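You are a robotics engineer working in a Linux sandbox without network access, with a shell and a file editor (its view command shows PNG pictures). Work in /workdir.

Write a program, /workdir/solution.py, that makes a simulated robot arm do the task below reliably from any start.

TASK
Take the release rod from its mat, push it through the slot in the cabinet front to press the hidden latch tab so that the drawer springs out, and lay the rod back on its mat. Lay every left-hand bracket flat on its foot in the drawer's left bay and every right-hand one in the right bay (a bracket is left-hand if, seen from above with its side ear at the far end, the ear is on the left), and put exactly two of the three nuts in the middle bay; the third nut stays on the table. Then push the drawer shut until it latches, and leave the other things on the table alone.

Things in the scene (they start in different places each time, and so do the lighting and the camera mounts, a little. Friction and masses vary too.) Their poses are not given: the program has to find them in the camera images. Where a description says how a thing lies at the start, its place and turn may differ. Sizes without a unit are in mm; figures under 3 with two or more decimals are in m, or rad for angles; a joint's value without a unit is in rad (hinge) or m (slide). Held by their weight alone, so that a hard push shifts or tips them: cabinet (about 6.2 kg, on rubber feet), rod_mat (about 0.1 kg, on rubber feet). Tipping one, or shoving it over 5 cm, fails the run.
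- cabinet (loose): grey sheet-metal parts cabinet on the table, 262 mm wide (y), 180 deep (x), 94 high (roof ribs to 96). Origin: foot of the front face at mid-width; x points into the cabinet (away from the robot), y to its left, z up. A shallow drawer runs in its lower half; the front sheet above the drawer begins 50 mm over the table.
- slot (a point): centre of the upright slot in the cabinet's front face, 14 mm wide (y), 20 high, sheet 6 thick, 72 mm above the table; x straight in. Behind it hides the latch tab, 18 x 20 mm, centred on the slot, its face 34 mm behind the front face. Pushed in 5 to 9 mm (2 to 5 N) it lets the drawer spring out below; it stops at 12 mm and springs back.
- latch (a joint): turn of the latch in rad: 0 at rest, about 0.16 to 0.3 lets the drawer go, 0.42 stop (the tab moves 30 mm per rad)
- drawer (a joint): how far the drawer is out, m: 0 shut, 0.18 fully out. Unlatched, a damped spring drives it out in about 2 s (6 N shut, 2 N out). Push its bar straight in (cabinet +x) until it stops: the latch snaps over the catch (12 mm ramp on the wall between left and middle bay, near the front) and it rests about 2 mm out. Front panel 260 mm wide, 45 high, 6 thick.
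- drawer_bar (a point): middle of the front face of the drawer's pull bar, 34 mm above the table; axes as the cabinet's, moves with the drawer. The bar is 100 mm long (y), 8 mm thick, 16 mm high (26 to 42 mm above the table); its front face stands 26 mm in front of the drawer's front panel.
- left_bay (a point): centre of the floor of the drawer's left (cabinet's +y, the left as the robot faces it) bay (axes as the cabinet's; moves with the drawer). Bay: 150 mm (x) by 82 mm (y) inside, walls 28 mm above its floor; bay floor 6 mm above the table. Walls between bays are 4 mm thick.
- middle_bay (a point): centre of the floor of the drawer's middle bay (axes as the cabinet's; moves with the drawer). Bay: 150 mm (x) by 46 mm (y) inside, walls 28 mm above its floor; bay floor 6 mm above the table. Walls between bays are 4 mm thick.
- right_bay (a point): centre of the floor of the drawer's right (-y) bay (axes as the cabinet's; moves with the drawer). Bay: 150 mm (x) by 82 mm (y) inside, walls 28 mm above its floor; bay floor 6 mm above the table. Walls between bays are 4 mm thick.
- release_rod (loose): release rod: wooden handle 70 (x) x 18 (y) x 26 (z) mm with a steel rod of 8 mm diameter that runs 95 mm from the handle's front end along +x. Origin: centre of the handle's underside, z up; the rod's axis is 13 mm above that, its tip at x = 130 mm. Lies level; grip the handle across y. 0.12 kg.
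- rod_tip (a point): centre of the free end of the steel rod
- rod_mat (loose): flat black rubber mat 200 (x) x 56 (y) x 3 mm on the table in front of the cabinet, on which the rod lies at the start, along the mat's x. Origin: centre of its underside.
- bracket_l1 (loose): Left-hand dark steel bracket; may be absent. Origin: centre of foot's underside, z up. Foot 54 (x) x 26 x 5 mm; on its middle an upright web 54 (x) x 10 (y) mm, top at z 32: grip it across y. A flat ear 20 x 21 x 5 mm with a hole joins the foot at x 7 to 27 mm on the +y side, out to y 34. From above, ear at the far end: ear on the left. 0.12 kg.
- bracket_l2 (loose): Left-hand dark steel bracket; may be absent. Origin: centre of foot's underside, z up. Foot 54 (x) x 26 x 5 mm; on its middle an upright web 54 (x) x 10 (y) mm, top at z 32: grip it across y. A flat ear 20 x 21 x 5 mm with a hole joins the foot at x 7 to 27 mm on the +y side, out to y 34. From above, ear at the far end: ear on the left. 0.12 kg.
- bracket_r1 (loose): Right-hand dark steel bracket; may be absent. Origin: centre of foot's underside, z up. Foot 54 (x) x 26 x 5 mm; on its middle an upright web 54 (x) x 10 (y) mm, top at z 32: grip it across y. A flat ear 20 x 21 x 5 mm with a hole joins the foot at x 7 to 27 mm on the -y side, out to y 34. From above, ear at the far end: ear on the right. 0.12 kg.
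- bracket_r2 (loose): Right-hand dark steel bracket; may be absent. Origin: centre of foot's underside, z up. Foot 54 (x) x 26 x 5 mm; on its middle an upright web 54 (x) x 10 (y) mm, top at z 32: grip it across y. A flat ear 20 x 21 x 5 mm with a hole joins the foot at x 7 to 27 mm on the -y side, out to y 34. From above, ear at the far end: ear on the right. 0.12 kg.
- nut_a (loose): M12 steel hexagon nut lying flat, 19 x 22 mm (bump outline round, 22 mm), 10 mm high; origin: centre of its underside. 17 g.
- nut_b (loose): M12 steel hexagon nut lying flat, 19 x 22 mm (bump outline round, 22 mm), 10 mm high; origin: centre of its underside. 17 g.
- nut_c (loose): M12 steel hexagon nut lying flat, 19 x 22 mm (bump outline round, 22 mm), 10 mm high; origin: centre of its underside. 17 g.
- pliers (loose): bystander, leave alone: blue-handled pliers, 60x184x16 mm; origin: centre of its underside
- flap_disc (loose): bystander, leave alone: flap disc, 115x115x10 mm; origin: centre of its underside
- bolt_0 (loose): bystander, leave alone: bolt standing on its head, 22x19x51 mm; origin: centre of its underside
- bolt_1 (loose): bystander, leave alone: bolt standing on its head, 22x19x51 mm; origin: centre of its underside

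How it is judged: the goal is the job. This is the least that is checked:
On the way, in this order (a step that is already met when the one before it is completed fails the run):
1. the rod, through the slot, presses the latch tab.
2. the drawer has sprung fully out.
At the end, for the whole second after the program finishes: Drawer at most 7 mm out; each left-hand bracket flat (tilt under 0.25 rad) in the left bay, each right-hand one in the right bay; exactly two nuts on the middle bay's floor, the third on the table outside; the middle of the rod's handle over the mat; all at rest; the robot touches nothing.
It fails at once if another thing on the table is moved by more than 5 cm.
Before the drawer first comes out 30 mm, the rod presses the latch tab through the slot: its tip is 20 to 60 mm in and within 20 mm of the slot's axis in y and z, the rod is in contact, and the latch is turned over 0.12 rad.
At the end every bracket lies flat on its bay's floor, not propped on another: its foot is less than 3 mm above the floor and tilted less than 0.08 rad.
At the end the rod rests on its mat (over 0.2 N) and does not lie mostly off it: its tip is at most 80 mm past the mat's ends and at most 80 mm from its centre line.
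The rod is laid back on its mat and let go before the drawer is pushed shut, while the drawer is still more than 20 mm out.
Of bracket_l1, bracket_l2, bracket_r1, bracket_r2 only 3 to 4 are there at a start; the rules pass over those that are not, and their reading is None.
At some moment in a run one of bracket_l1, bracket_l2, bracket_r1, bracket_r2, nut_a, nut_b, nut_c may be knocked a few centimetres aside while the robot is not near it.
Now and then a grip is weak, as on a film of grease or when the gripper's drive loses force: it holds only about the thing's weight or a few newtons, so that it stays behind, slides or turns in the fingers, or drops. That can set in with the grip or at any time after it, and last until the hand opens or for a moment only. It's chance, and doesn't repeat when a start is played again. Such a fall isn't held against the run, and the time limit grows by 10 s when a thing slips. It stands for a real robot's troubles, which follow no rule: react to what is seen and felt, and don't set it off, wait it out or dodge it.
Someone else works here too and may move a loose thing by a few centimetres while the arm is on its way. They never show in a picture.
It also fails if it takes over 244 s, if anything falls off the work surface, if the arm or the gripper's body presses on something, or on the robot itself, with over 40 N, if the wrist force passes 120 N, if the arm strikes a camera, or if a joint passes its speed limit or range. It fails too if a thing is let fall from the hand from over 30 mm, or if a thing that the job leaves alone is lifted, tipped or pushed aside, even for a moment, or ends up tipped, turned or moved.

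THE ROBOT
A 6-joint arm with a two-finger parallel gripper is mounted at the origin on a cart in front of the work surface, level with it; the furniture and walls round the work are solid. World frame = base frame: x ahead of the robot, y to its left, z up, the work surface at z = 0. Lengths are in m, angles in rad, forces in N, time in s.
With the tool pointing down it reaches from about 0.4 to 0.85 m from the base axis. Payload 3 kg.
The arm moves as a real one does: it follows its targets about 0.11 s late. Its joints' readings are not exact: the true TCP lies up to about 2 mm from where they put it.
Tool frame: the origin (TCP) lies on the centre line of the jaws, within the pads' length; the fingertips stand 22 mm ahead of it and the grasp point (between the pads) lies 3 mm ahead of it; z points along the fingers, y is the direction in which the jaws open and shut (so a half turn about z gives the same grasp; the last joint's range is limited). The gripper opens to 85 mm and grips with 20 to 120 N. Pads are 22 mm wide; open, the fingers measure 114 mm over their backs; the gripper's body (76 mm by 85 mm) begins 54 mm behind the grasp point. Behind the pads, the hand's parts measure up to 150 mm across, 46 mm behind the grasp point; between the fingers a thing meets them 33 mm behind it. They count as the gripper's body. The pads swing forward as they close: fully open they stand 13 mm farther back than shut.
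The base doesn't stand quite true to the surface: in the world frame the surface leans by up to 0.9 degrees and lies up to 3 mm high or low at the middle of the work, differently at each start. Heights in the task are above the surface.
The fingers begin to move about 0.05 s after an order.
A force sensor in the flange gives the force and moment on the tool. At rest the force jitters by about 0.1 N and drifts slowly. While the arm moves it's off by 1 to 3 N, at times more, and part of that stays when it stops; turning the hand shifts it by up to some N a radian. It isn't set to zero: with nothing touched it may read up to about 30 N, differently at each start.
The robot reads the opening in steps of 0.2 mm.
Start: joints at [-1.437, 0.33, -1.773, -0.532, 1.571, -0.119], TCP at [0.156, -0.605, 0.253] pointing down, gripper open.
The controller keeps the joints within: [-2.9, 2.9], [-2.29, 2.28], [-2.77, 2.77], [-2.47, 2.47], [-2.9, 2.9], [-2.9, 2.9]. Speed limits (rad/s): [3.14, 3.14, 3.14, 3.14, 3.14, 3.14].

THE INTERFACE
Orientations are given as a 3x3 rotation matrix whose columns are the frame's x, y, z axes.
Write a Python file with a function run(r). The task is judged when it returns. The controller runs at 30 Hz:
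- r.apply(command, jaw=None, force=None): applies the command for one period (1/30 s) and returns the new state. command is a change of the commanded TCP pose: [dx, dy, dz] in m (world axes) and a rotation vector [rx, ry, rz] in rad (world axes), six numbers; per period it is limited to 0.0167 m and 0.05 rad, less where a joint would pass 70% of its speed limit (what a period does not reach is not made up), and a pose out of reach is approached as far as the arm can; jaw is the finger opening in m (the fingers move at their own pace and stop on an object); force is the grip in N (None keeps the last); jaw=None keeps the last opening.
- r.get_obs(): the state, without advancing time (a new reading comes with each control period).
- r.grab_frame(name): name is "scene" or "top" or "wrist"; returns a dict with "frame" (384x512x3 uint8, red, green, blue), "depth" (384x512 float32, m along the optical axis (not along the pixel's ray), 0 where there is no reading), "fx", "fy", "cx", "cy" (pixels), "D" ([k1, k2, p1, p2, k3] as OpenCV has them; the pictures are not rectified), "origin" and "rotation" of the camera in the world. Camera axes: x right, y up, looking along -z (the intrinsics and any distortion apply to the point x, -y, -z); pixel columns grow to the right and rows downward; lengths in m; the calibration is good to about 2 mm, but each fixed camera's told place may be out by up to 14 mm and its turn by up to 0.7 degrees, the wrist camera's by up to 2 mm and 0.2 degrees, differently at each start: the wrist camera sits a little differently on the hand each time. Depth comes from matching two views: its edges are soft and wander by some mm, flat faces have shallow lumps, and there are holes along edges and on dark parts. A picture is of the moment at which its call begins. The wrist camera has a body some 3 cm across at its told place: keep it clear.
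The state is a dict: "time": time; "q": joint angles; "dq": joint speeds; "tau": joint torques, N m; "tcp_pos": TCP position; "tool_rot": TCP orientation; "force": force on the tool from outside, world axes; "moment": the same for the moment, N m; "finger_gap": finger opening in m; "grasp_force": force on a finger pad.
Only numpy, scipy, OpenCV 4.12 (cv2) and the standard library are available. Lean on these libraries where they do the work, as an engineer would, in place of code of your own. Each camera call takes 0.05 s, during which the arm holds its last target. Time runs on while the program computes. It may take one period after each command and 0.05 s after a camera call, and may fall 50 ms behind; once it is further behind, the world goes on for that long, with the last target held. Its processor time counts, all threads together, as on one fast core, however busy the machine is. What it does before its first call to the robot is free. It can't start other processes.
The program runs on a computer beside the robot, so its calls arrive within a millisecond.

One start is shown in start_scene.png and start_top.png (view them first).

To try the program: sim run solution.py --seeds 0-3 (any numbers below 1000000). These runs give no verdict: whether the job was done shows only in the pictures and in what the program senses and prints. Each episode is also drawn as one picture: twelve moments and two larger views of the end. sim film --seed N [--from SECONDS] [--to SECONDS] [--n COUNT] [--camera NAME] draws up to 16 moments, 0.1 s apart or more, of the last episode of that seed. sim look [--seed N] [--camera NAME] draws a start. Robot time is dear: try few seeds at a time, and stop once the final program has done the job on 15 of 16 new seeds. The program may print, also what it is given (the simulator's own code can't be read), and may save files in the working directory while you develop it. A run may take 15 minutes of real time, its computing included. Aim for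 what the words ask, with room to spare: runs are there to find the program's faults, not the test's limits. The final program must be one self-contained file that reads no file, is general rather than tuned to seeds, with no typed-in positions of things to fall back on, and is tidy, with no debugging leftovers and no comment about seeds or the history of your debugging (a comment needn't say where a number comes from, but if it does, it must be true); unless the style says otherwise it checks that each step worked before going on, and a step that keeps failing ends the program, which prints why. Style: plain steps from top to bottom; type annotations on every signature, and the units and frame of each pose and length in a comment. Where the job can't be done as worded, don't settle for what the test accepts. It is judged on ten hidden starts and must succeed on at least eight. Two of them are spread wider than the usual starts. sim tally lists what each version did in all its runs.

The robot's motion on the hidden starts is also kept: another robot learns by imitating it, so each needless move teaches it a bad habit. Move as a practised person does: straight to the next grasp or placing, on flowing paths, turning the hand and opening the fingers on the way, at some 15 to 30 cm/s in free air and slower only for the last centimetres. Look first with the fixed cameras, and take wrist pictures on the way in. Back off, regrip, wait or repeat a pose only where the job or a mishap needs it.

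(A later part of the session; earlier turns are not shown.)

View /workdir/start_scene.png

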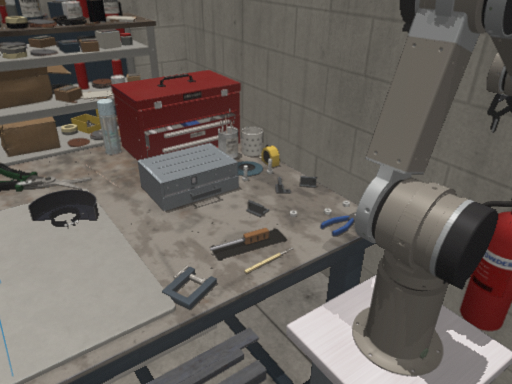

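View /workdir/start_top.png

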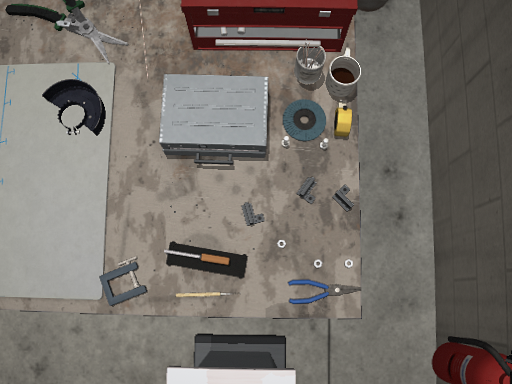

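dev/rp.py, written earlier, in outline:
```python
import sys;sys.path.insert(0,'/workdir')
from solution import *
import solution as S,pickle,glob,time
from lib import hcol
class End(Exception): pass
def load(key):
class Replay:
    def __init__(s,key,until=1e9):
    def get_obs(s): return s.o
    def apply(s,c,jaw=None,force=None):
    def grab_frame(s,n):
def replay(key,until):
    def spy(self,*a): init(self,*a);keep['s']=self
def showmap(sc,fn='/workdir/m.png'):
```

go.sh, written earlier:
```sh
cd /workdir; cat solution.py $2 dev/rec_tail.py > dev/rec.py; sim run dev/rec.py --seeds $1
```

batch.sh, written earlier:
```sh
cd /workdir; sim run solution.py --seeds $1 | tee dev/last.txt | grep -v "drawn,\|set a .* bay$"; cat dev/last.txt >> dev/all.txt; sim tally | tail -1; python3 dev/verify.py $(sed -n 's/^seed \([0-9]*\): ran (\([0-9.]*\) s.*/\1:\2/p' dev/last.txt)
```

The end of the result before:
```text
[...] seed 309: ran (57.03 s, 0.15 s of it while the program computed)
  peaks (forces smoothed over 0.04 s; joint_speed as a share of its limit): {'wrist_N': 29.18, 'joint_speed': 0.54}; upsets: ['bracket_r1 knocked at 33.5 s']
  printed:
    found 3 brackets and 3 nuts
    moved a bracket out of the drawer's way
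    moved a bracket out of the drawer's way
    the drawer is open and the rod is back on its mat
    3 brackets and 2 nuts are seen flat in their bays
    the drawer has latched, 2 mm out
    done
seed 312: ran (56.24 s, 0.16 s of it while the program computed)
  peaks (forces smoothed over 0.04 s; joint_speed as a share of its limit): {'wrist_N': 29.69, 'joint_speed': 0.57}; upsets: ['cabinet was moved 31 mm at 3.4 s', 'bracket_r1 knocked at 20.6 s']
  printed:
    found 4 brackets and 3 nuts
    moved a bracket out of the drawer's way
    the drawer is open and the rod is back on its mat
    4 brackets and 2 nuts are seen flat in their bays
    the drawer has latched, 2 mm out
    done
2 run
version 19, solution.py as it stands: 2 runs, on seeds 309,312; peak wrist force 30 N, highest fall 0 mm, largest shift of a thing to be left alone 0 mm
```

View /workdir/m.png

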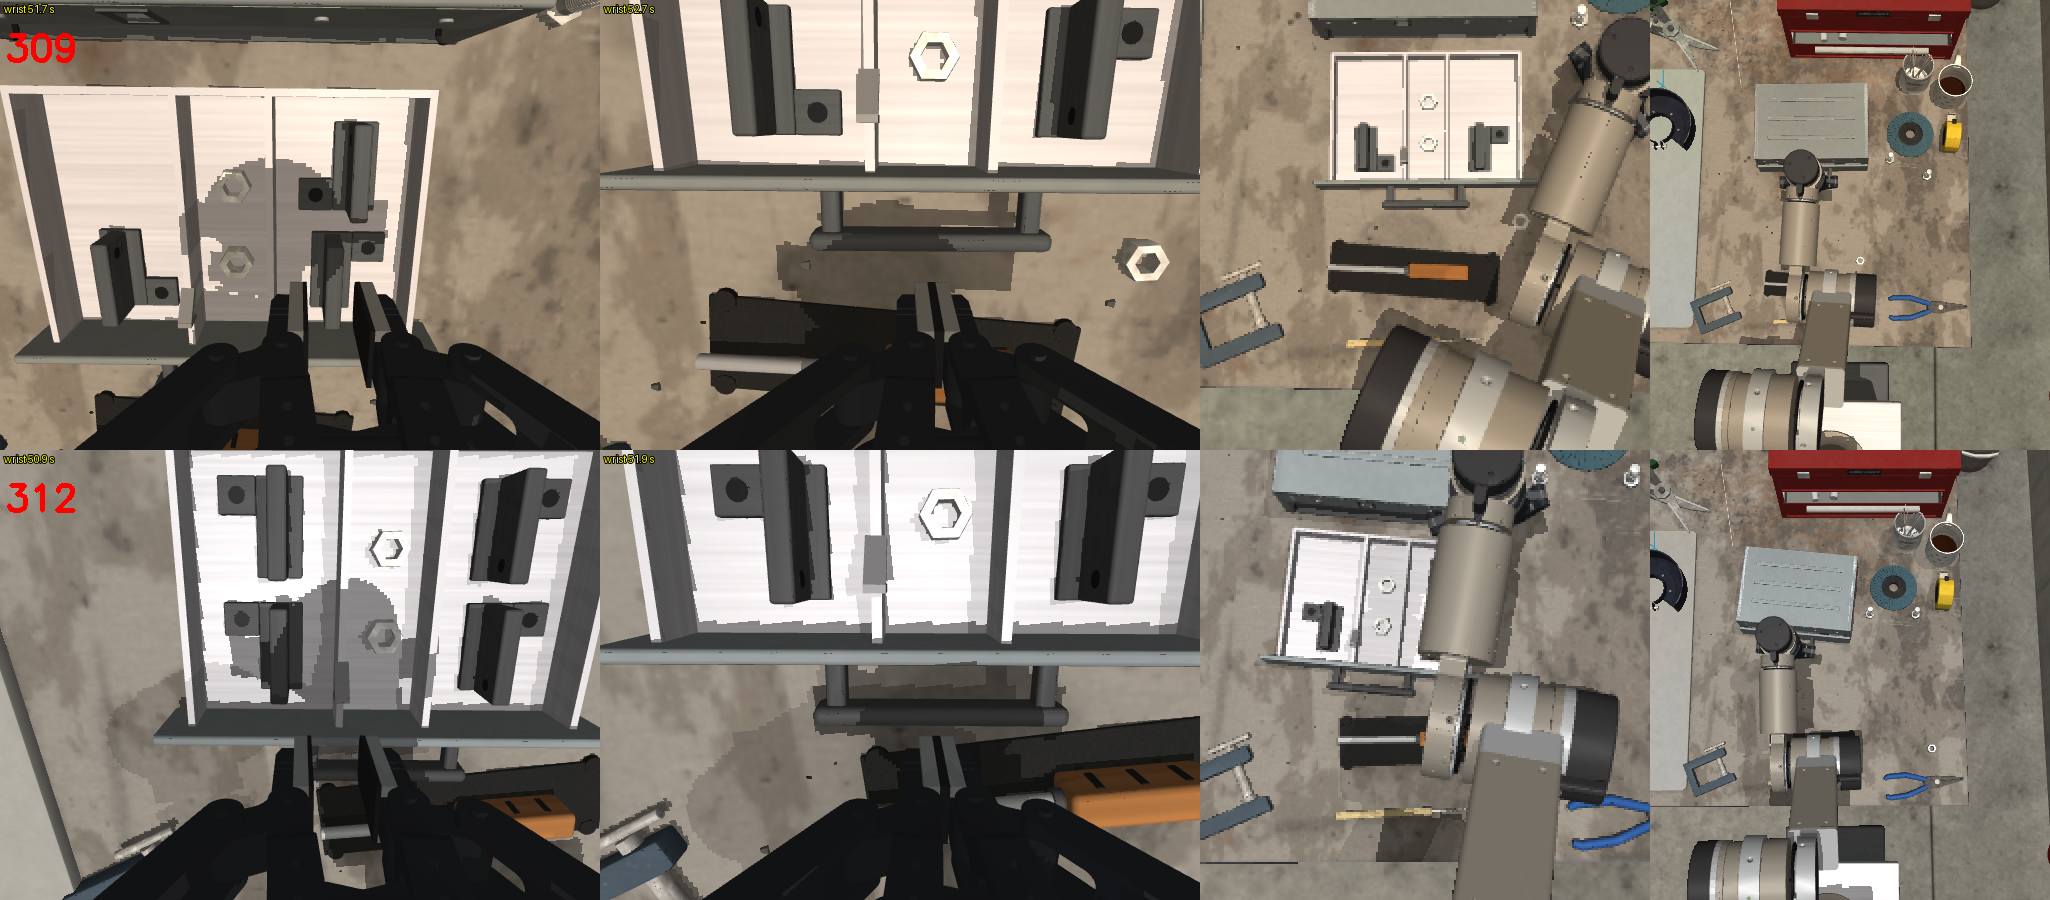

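```bash
cd /workdir/dev && bash go.sh 8 dev/stress2.py | cut -c1-260
```

```text
seed 8: ran (87.39 s, 10.09 s of it while the program computed)
  peaks (forces smoothed over 0.04 s; joint_speed as a share of its limit): {'wrist_N': 23.23, 'joint_speed': 0.66}; upsets: ['cabinet was moved 16 mm at 7.0 s', 'nut_b knocked at 16.0 s']
  printed:
    [2.5] found 3 brackets and 3 nuts
    [2.5] survey [('b', -1, True, 0.586, -0.279), ('b', 1, True, 0.592, -0.205), ('n', 0, True, 0.396, -0.157), ('n', 0, True, 0.5, -0.129), ('n', 0, True, 0.514, -0.225), ('b', 1, True, 0.614, -0.083)] [0.7016 0.1217 0.0713] [0.4164 0.0029 1.4206]
    [12.5] the drawer is open and the rod is back on its mat
    [17.5] set a nut down in the middle bay
    [23.6] set a nut down in the middle bay
    [27.0] INJECT drop 0.06563550524802264 -0.13489821415540498 0.09326152948629524
    [27.7] stowing a bracket: it slipped out of the fingers
    [31.9] set a bracket down in the left bay
    [38.2] set a bracket down in the right bay
    [42.3] INJECT drop 0.07488032114309062 -0.13239027701741007 0.09324149256316552
    [43.0] stowing a bracket: it slipped out of the fingers
    [44.0]   fallen True [ 0.6443  0.0608  0.0196 -2.238   0.0054  1.8566]
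    [46.0]   fallen True [ 0.645   0.062   0.0193 -2.2378  0.0036  1.8515]
    [46.2]   fallen True [ 0.6452  0.0616  0.0195 -2.2627  0.0081  1.8541]
    [49.6] set a bracket down on the table
    [54.5] INJECT drop 0.09902758947815071 -0.0395214604541653 0.09641589956370339
    [55.2] stowing a bracket: it slipped out of the fingers
    [55.9] stowing a bracket: the wrist camera doesn't show it
    [57.2]   fallen False [0.6469 0.1432 0.006  3.0229 0.     0.    ]
    [58.5]   fallen False [0.6472 0.1418 0.006  3.0353 0.     0.    ]
    [60.0]   fallen False [0.6474 0.1439 0.006  3.0474 0.     0.    ]
    [61.1]   fallen True [ 0.6447  0.1249  0.0147  3.0333 -0.0124  0.7418]
    [61.9]   fallen True [ 0.6455  0.1258  0.0144  3.0436 -0.0159  0.7188]
    [62.5]   fallen True [ 0.6452  0.1273  0.0139  3.0395 -0.0112  0.7205]
    [62.7]   fallen True [ 0.6454  0.1274  0.0138  3.0454 -0.0076  0.7292]
    [62.8] stowing a bracket: there is no room for the fingers
    [64.2]   fallen False [0.6473 0.1423 0.006  3.0563 0.     0.    ]
    [65.2]   fallen False [0.6469 0.142  0.006  3.0163 0.     0.    ]
    [66.3]   fallen False [0.6475 0.1433 0.006  3.039  0.     0.    ]
    [67.6]   fallen True [ 0.6452  0.1251  0.0144  3.0541 -0.014   0.7325]
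    [68.4]   fallen True [ 0.6451  0.1257  0.0145  3.0424 -0.0098  0.729 ]
    [69.0]   fallen True [ 0.6449  0.1252  0.0157  3.0429 -0.0114  0.7201]
    [69.0] stowing a bracket: there is no room for the fingers
    [70.6]   fallen True [0.6451 0.1264 0.0163 3.1371 0.081  0.7408]
    [71.5]   fallen True [ 0.6444  0.1261  0.0147  3.049  -0.0178  0.7298]
    [71.9]   fallen True [ 0.6444  0.1261  0.015   3.0334 -0.0031  0.7295]
    [72.5]   fallen True [ 0.6442  0.1271  0.0142  3.0625 -0.0222  0.7263]
    [72.5] stowing a bracket: there is no room for the fingers
    [73.8]   fallen False [0.6473 0.1426 0.006  3.0305 0.     0.    ]
    [74.8]   fallen True [0.6433 0.1242 0.0148 3.0725 0.0249 0.7602]
    [75.6]   fallen True [ 0.6447  0.1254  0.0146  3.0448 -0.0155  0.7348]
    [76.1]   fallen True [0.6468 0.1259 0.0149 2.9879 0.037  0.725 ]
    [76.7] stowing a bracket: the fingers bumped into something
    [78.2]   fallen False [0.6473 0.1425 0.006  3.0287 0.     0.    ]
    [79.4]   fallen False [0.6464 0.1415 0.006  3.0264 0.     0.    ]
    [80.7]   fallen False [0.6474 0.1429 0.006  3.0506 0.     0.    ]
    [82.2]   fallen False [0.6485 0.1413 0.006  3.0366 0.     0.    ]
    [83.9] stowing a bracket: there is no room for the fingers
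    [84.8]   fallen False [0.6476 0.1422 0.006  3.0442 0.     0.    ]
    [85.4] stopped: a bracket isn't in its place after 6 tries
    record 61768
seed 8 drawn, picture: /workdir/pics/film_63_8.png
1 run
```

```bash
cd /workdir/dev && python3 - <<'E'
from rp import *
S.print=lambda *a:None
key='61768';log,fr=load(key)
r=Replay(key);sc=survey(Arm(r));arm=sc.arm;ks=[]
for k in range(3,len(fr)):
    if fr[k][0]=='top': continue
    if fr[k][1]['time']>62.8: break
    r.o=fr[k][1];r.k=k;arm.held_width=r.o['finger_gap'] if r.o['grasp_force']>0.5 else 0
    v=sc.look(); arm.goal=arm.hand
    if r.o['time']>55: ks.append(k)
p=Part('bracket',frame(0.6454,0.1274,0.0138,3.0454,-0.0076,0.7292),1)
print(numbers(inv(sc.drawer)@p.pose))
hr=S.hand_room
def spy(h,o,ob):
    x=hr(h,o,ob)
    if x>-0.006: print(numbers(h),round(o,3),round(x,4))
    return x
S.hand_room=spy
g=plan_awkward_grasp(sc,p)
sheet(key,[ks[0],ks[1],ks[-3],ks[-1]])
E
```

View /workdir/m.png

```text
[ 0.1144 -0.0022  0.0138  2.9922 -0.0076  0.7292]
[ 0.6477  0.1513  0.0406 -0.0894  0.     -0.7292] 0.027 -0.0008
[ 0.6477  0.1513  0.0406 -0.0894  0.     -0.7292] 0.019 -0.0008
[ 0.6427  0.1521  0.0411  0.1138 -0.2222 -0.7519] 0.027 -0.0033
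[ 0.6427  0.1521  0.0411  0.1138 -0.2222 -0.7519] 0.019 -0.0033
```

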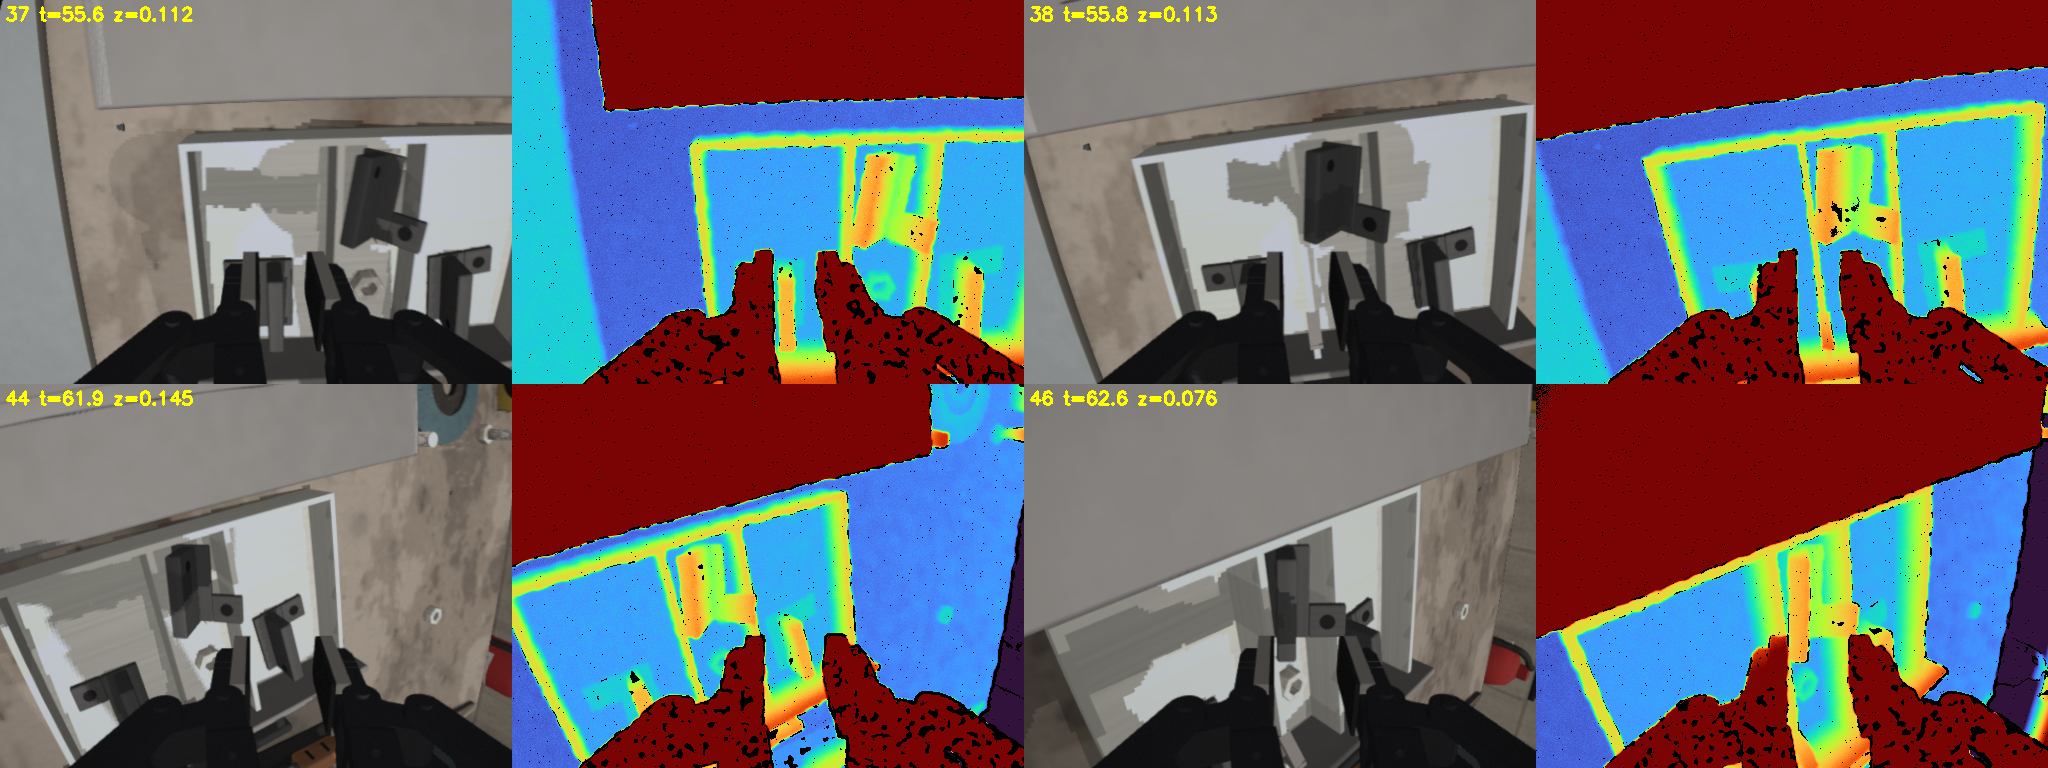

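```bash
cd /workdir && md5sum solution.py | tee dev/final.md5 && bash dev/batch.sh 400-403
```

View /workdir/m.png

```text
5fda7fd0e7a41b48315b33a036d39200  solution.py
seed 400: ran (51.83 s, 0.23 s of it while the program computed)
  peaks (forces smoothed over 0.04 s; joint_speed as a share of its limit): {'wrist_N': 27.99, 'joint_speed': 0.58}; upsets: ['bracket_r1 knocked at 50.3 s']
  printed:
    found 4 brackets and 3 nuts
    the drawer is open and the rod is back on its mat
    4 brackets and 2 nuts are seen flat in their bays
    the drawer has latched, 2 mm out
    done
seed 401: ran (44.48 s, 0.28 s of it while the program computed)
  peaks (forces smoothed over 0.04 s; joint_speed as a share of its limit): {'wrist_N': 31.95, 'joint_speed': 0.53}; upsets: ['cabinet was moved 19 mm at 6.8 s']
  printed:
    found 3 brackets and 3 nuts
    the drawer is open and the rod is back on its mat
    3 brackets and 2 nuts are seen flat in their bays
    the drawer has latched, 2 mm out
    done
seed 402: ran (57.34 s, 0.36 s of it while the program computed)
  peaks (forces smoothed over 0.04 s; joint_speed as a share of its limit): {'wrist_N': 29.87, 'joint_speed': 0.57}; upsets: ['cabinet was moved 20 mm at 5.0 s']
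  printed:
    found 4 brackets and 3 nuts
    the drawer is open and the rod is back on its mat
    stowing a nut: it slipped out of the fingers
    4 brackets and 2 nuts are seen flat in their bays
    the drawer has latched, 2 mm out
    done
seed 403: ran (53.36 s, 0.46 s of it while the program computed)
  peaks (forces smoothed over 0.04 s; joint_speed as a share of its limit): {'wrist_N': 27.21, 'joint_speed': 0.55}; upsets: ['cabinet was moved 28 mm at 6.1 s', 'bracket_l2 knocked at 6.8 s']
  printed:
    found 4 brackets and 3 nuts
    the drawer is open and the rod is back on its mat
    4 brackets and 2 nuts are seen flat in their bays
    the drawer has latched, 1 mm out
    done
4 run
version 20, dev/rec.py: 1 runs, on seeds 8; peak wrist force 23 N, highest fall 17 mm, largest shift of a thing to be left alone 0 mm
```

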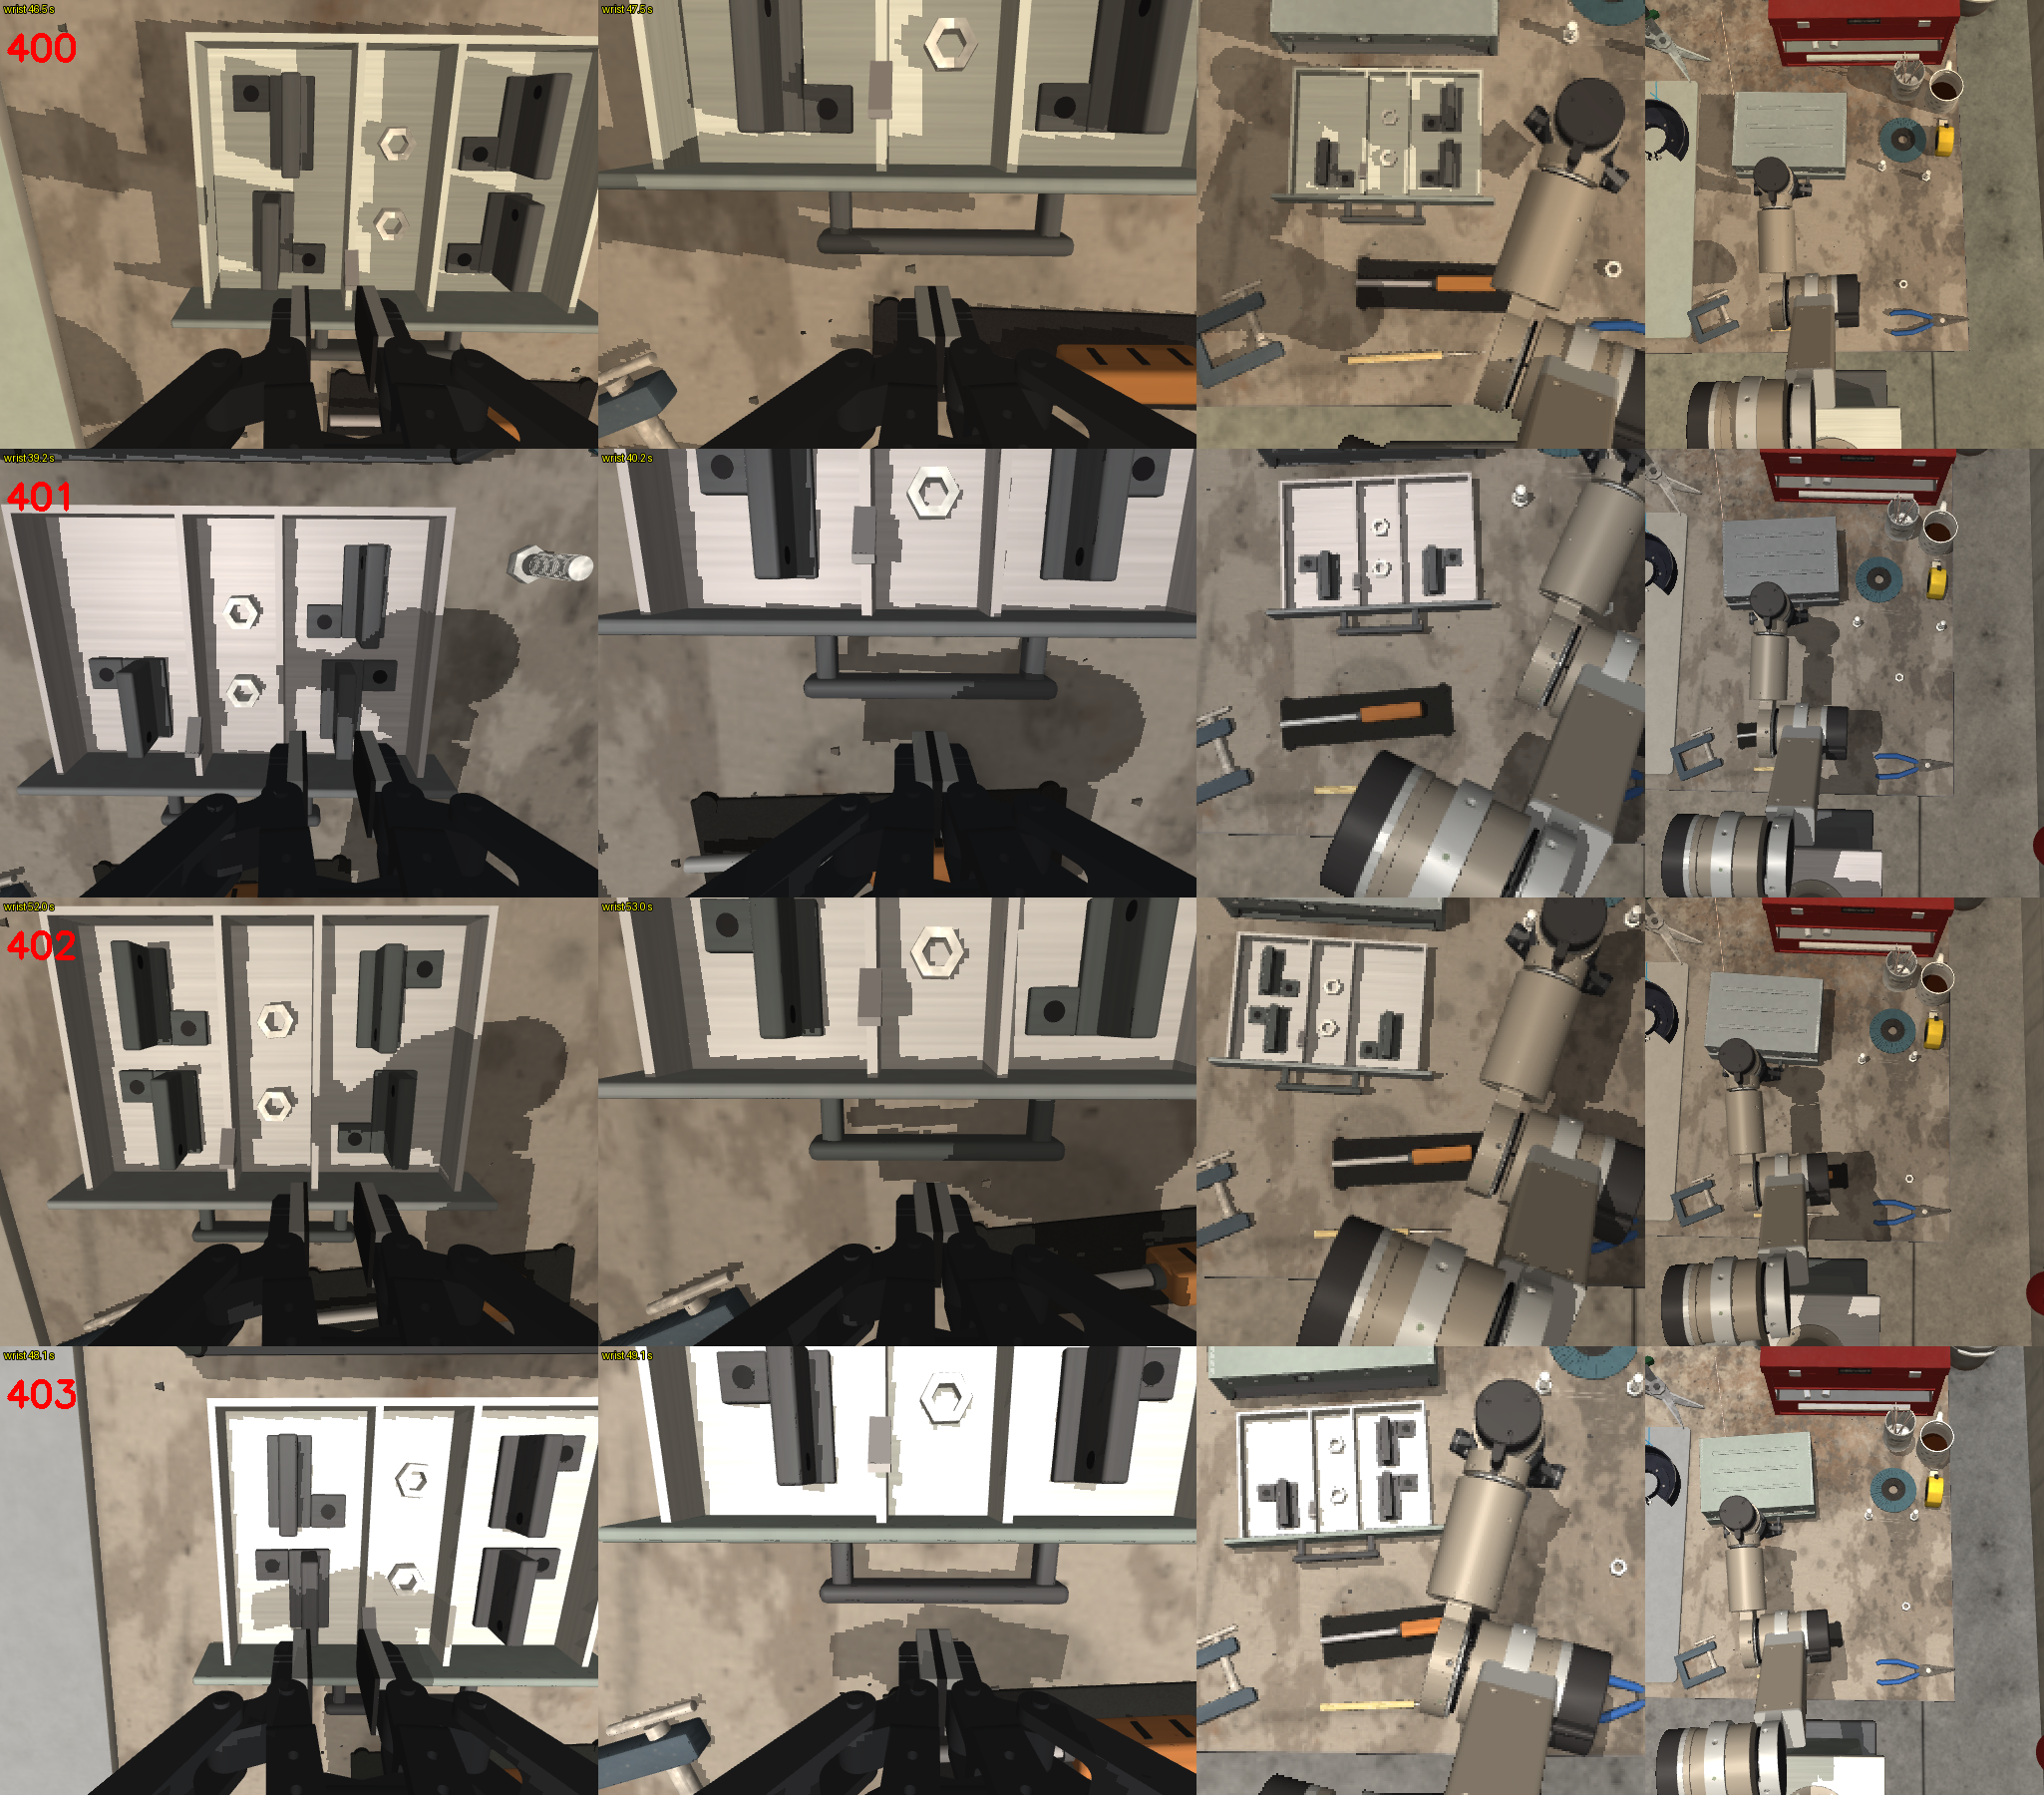

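```bash
cd /workdir && sed -i 's/sim tally | tail -1/sim tally | grep "as it stands"/' dev/batch.sh && bash dev/batch.sh 404-407
```

View /workdir/m.png

```text
seed 404: ran (56.45 s, 0.32 s of it while the program computed)
  peaks (forces smoothed over 0.04 s; joint_speed as a share of its limit): {'wrist_N': 25.83, 'joint_speed': 0.54}; upsets: ['cabinet was moved 27 mm at 3.7 s']
  printed:
    found 4 brackets and 3 nuts
    moved a bracket out of the drawer's way
    the drawer is open and the rod is back on its mat
    4 brackets and 2 nuts are seen flat in their bays
    the drawer has latched, 2 mm out
    done
seed 405: ran (46.17 s, 0.33 s of it while the program computed)
  peaks (forces smoothed over 0.04 s; joint_speed as a share of its limit): {'wrist_N': 24.81, 'joint_speed': 0.54}
  printed:
    found 3 brackets and 3 nuts
    the drawer is open and the rod is back on its mat
    3 brackets and 2 nuts are seen flat in their bays
    the drawer has latched, 2 mm out
    done
seed 406: ran (54.05 s, 0.37 s of it while the program computed)
  peaks (forces smoothed over 0.04 s; joint_speed as a share of its limit): {'wrist_N': 31.51, 'joint_speed': 0.55}; upsets: ['nut_c knocked at 27.1 s']
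  printed:
    found 3 brackets and 3 nuts
    moved a bracket out of the drawer's way
    moved a nut out of the drawer's way
    the drawer is open and the rod is back on its mat
    3 brackets and 2 nuts are seen flat in their bays
    the drawer has latched, 2 mm out
    done
seed 407: ran (61.34 s, 0.36 s of it while the program computed)
  peaks (forces smoothed over 0.04 s; joint_speed as a share of its limit): {'wrist_N': 31.29, 'joint_speed': 0.55}; upsets: ['bracket_r2 knocked at 38.6 s']
  printed:
    found 4 brackets and 3 nuts
    moved a bracket out of the drawer's way
    moved a bracket out of the drawer's way
    the drawer is open and the rod is back on its mat
    4 brackets and 2 nuts are seen flat in their bays
    the drawer has latched, 4 mm out
    done
4 run
version 19, solution.py as it stands: 10 runs, on seeds 309,312,400-407; peak wrist force 32 N, highest fall 6 mm, largest shift of a thing to be left alone 0 mm
```

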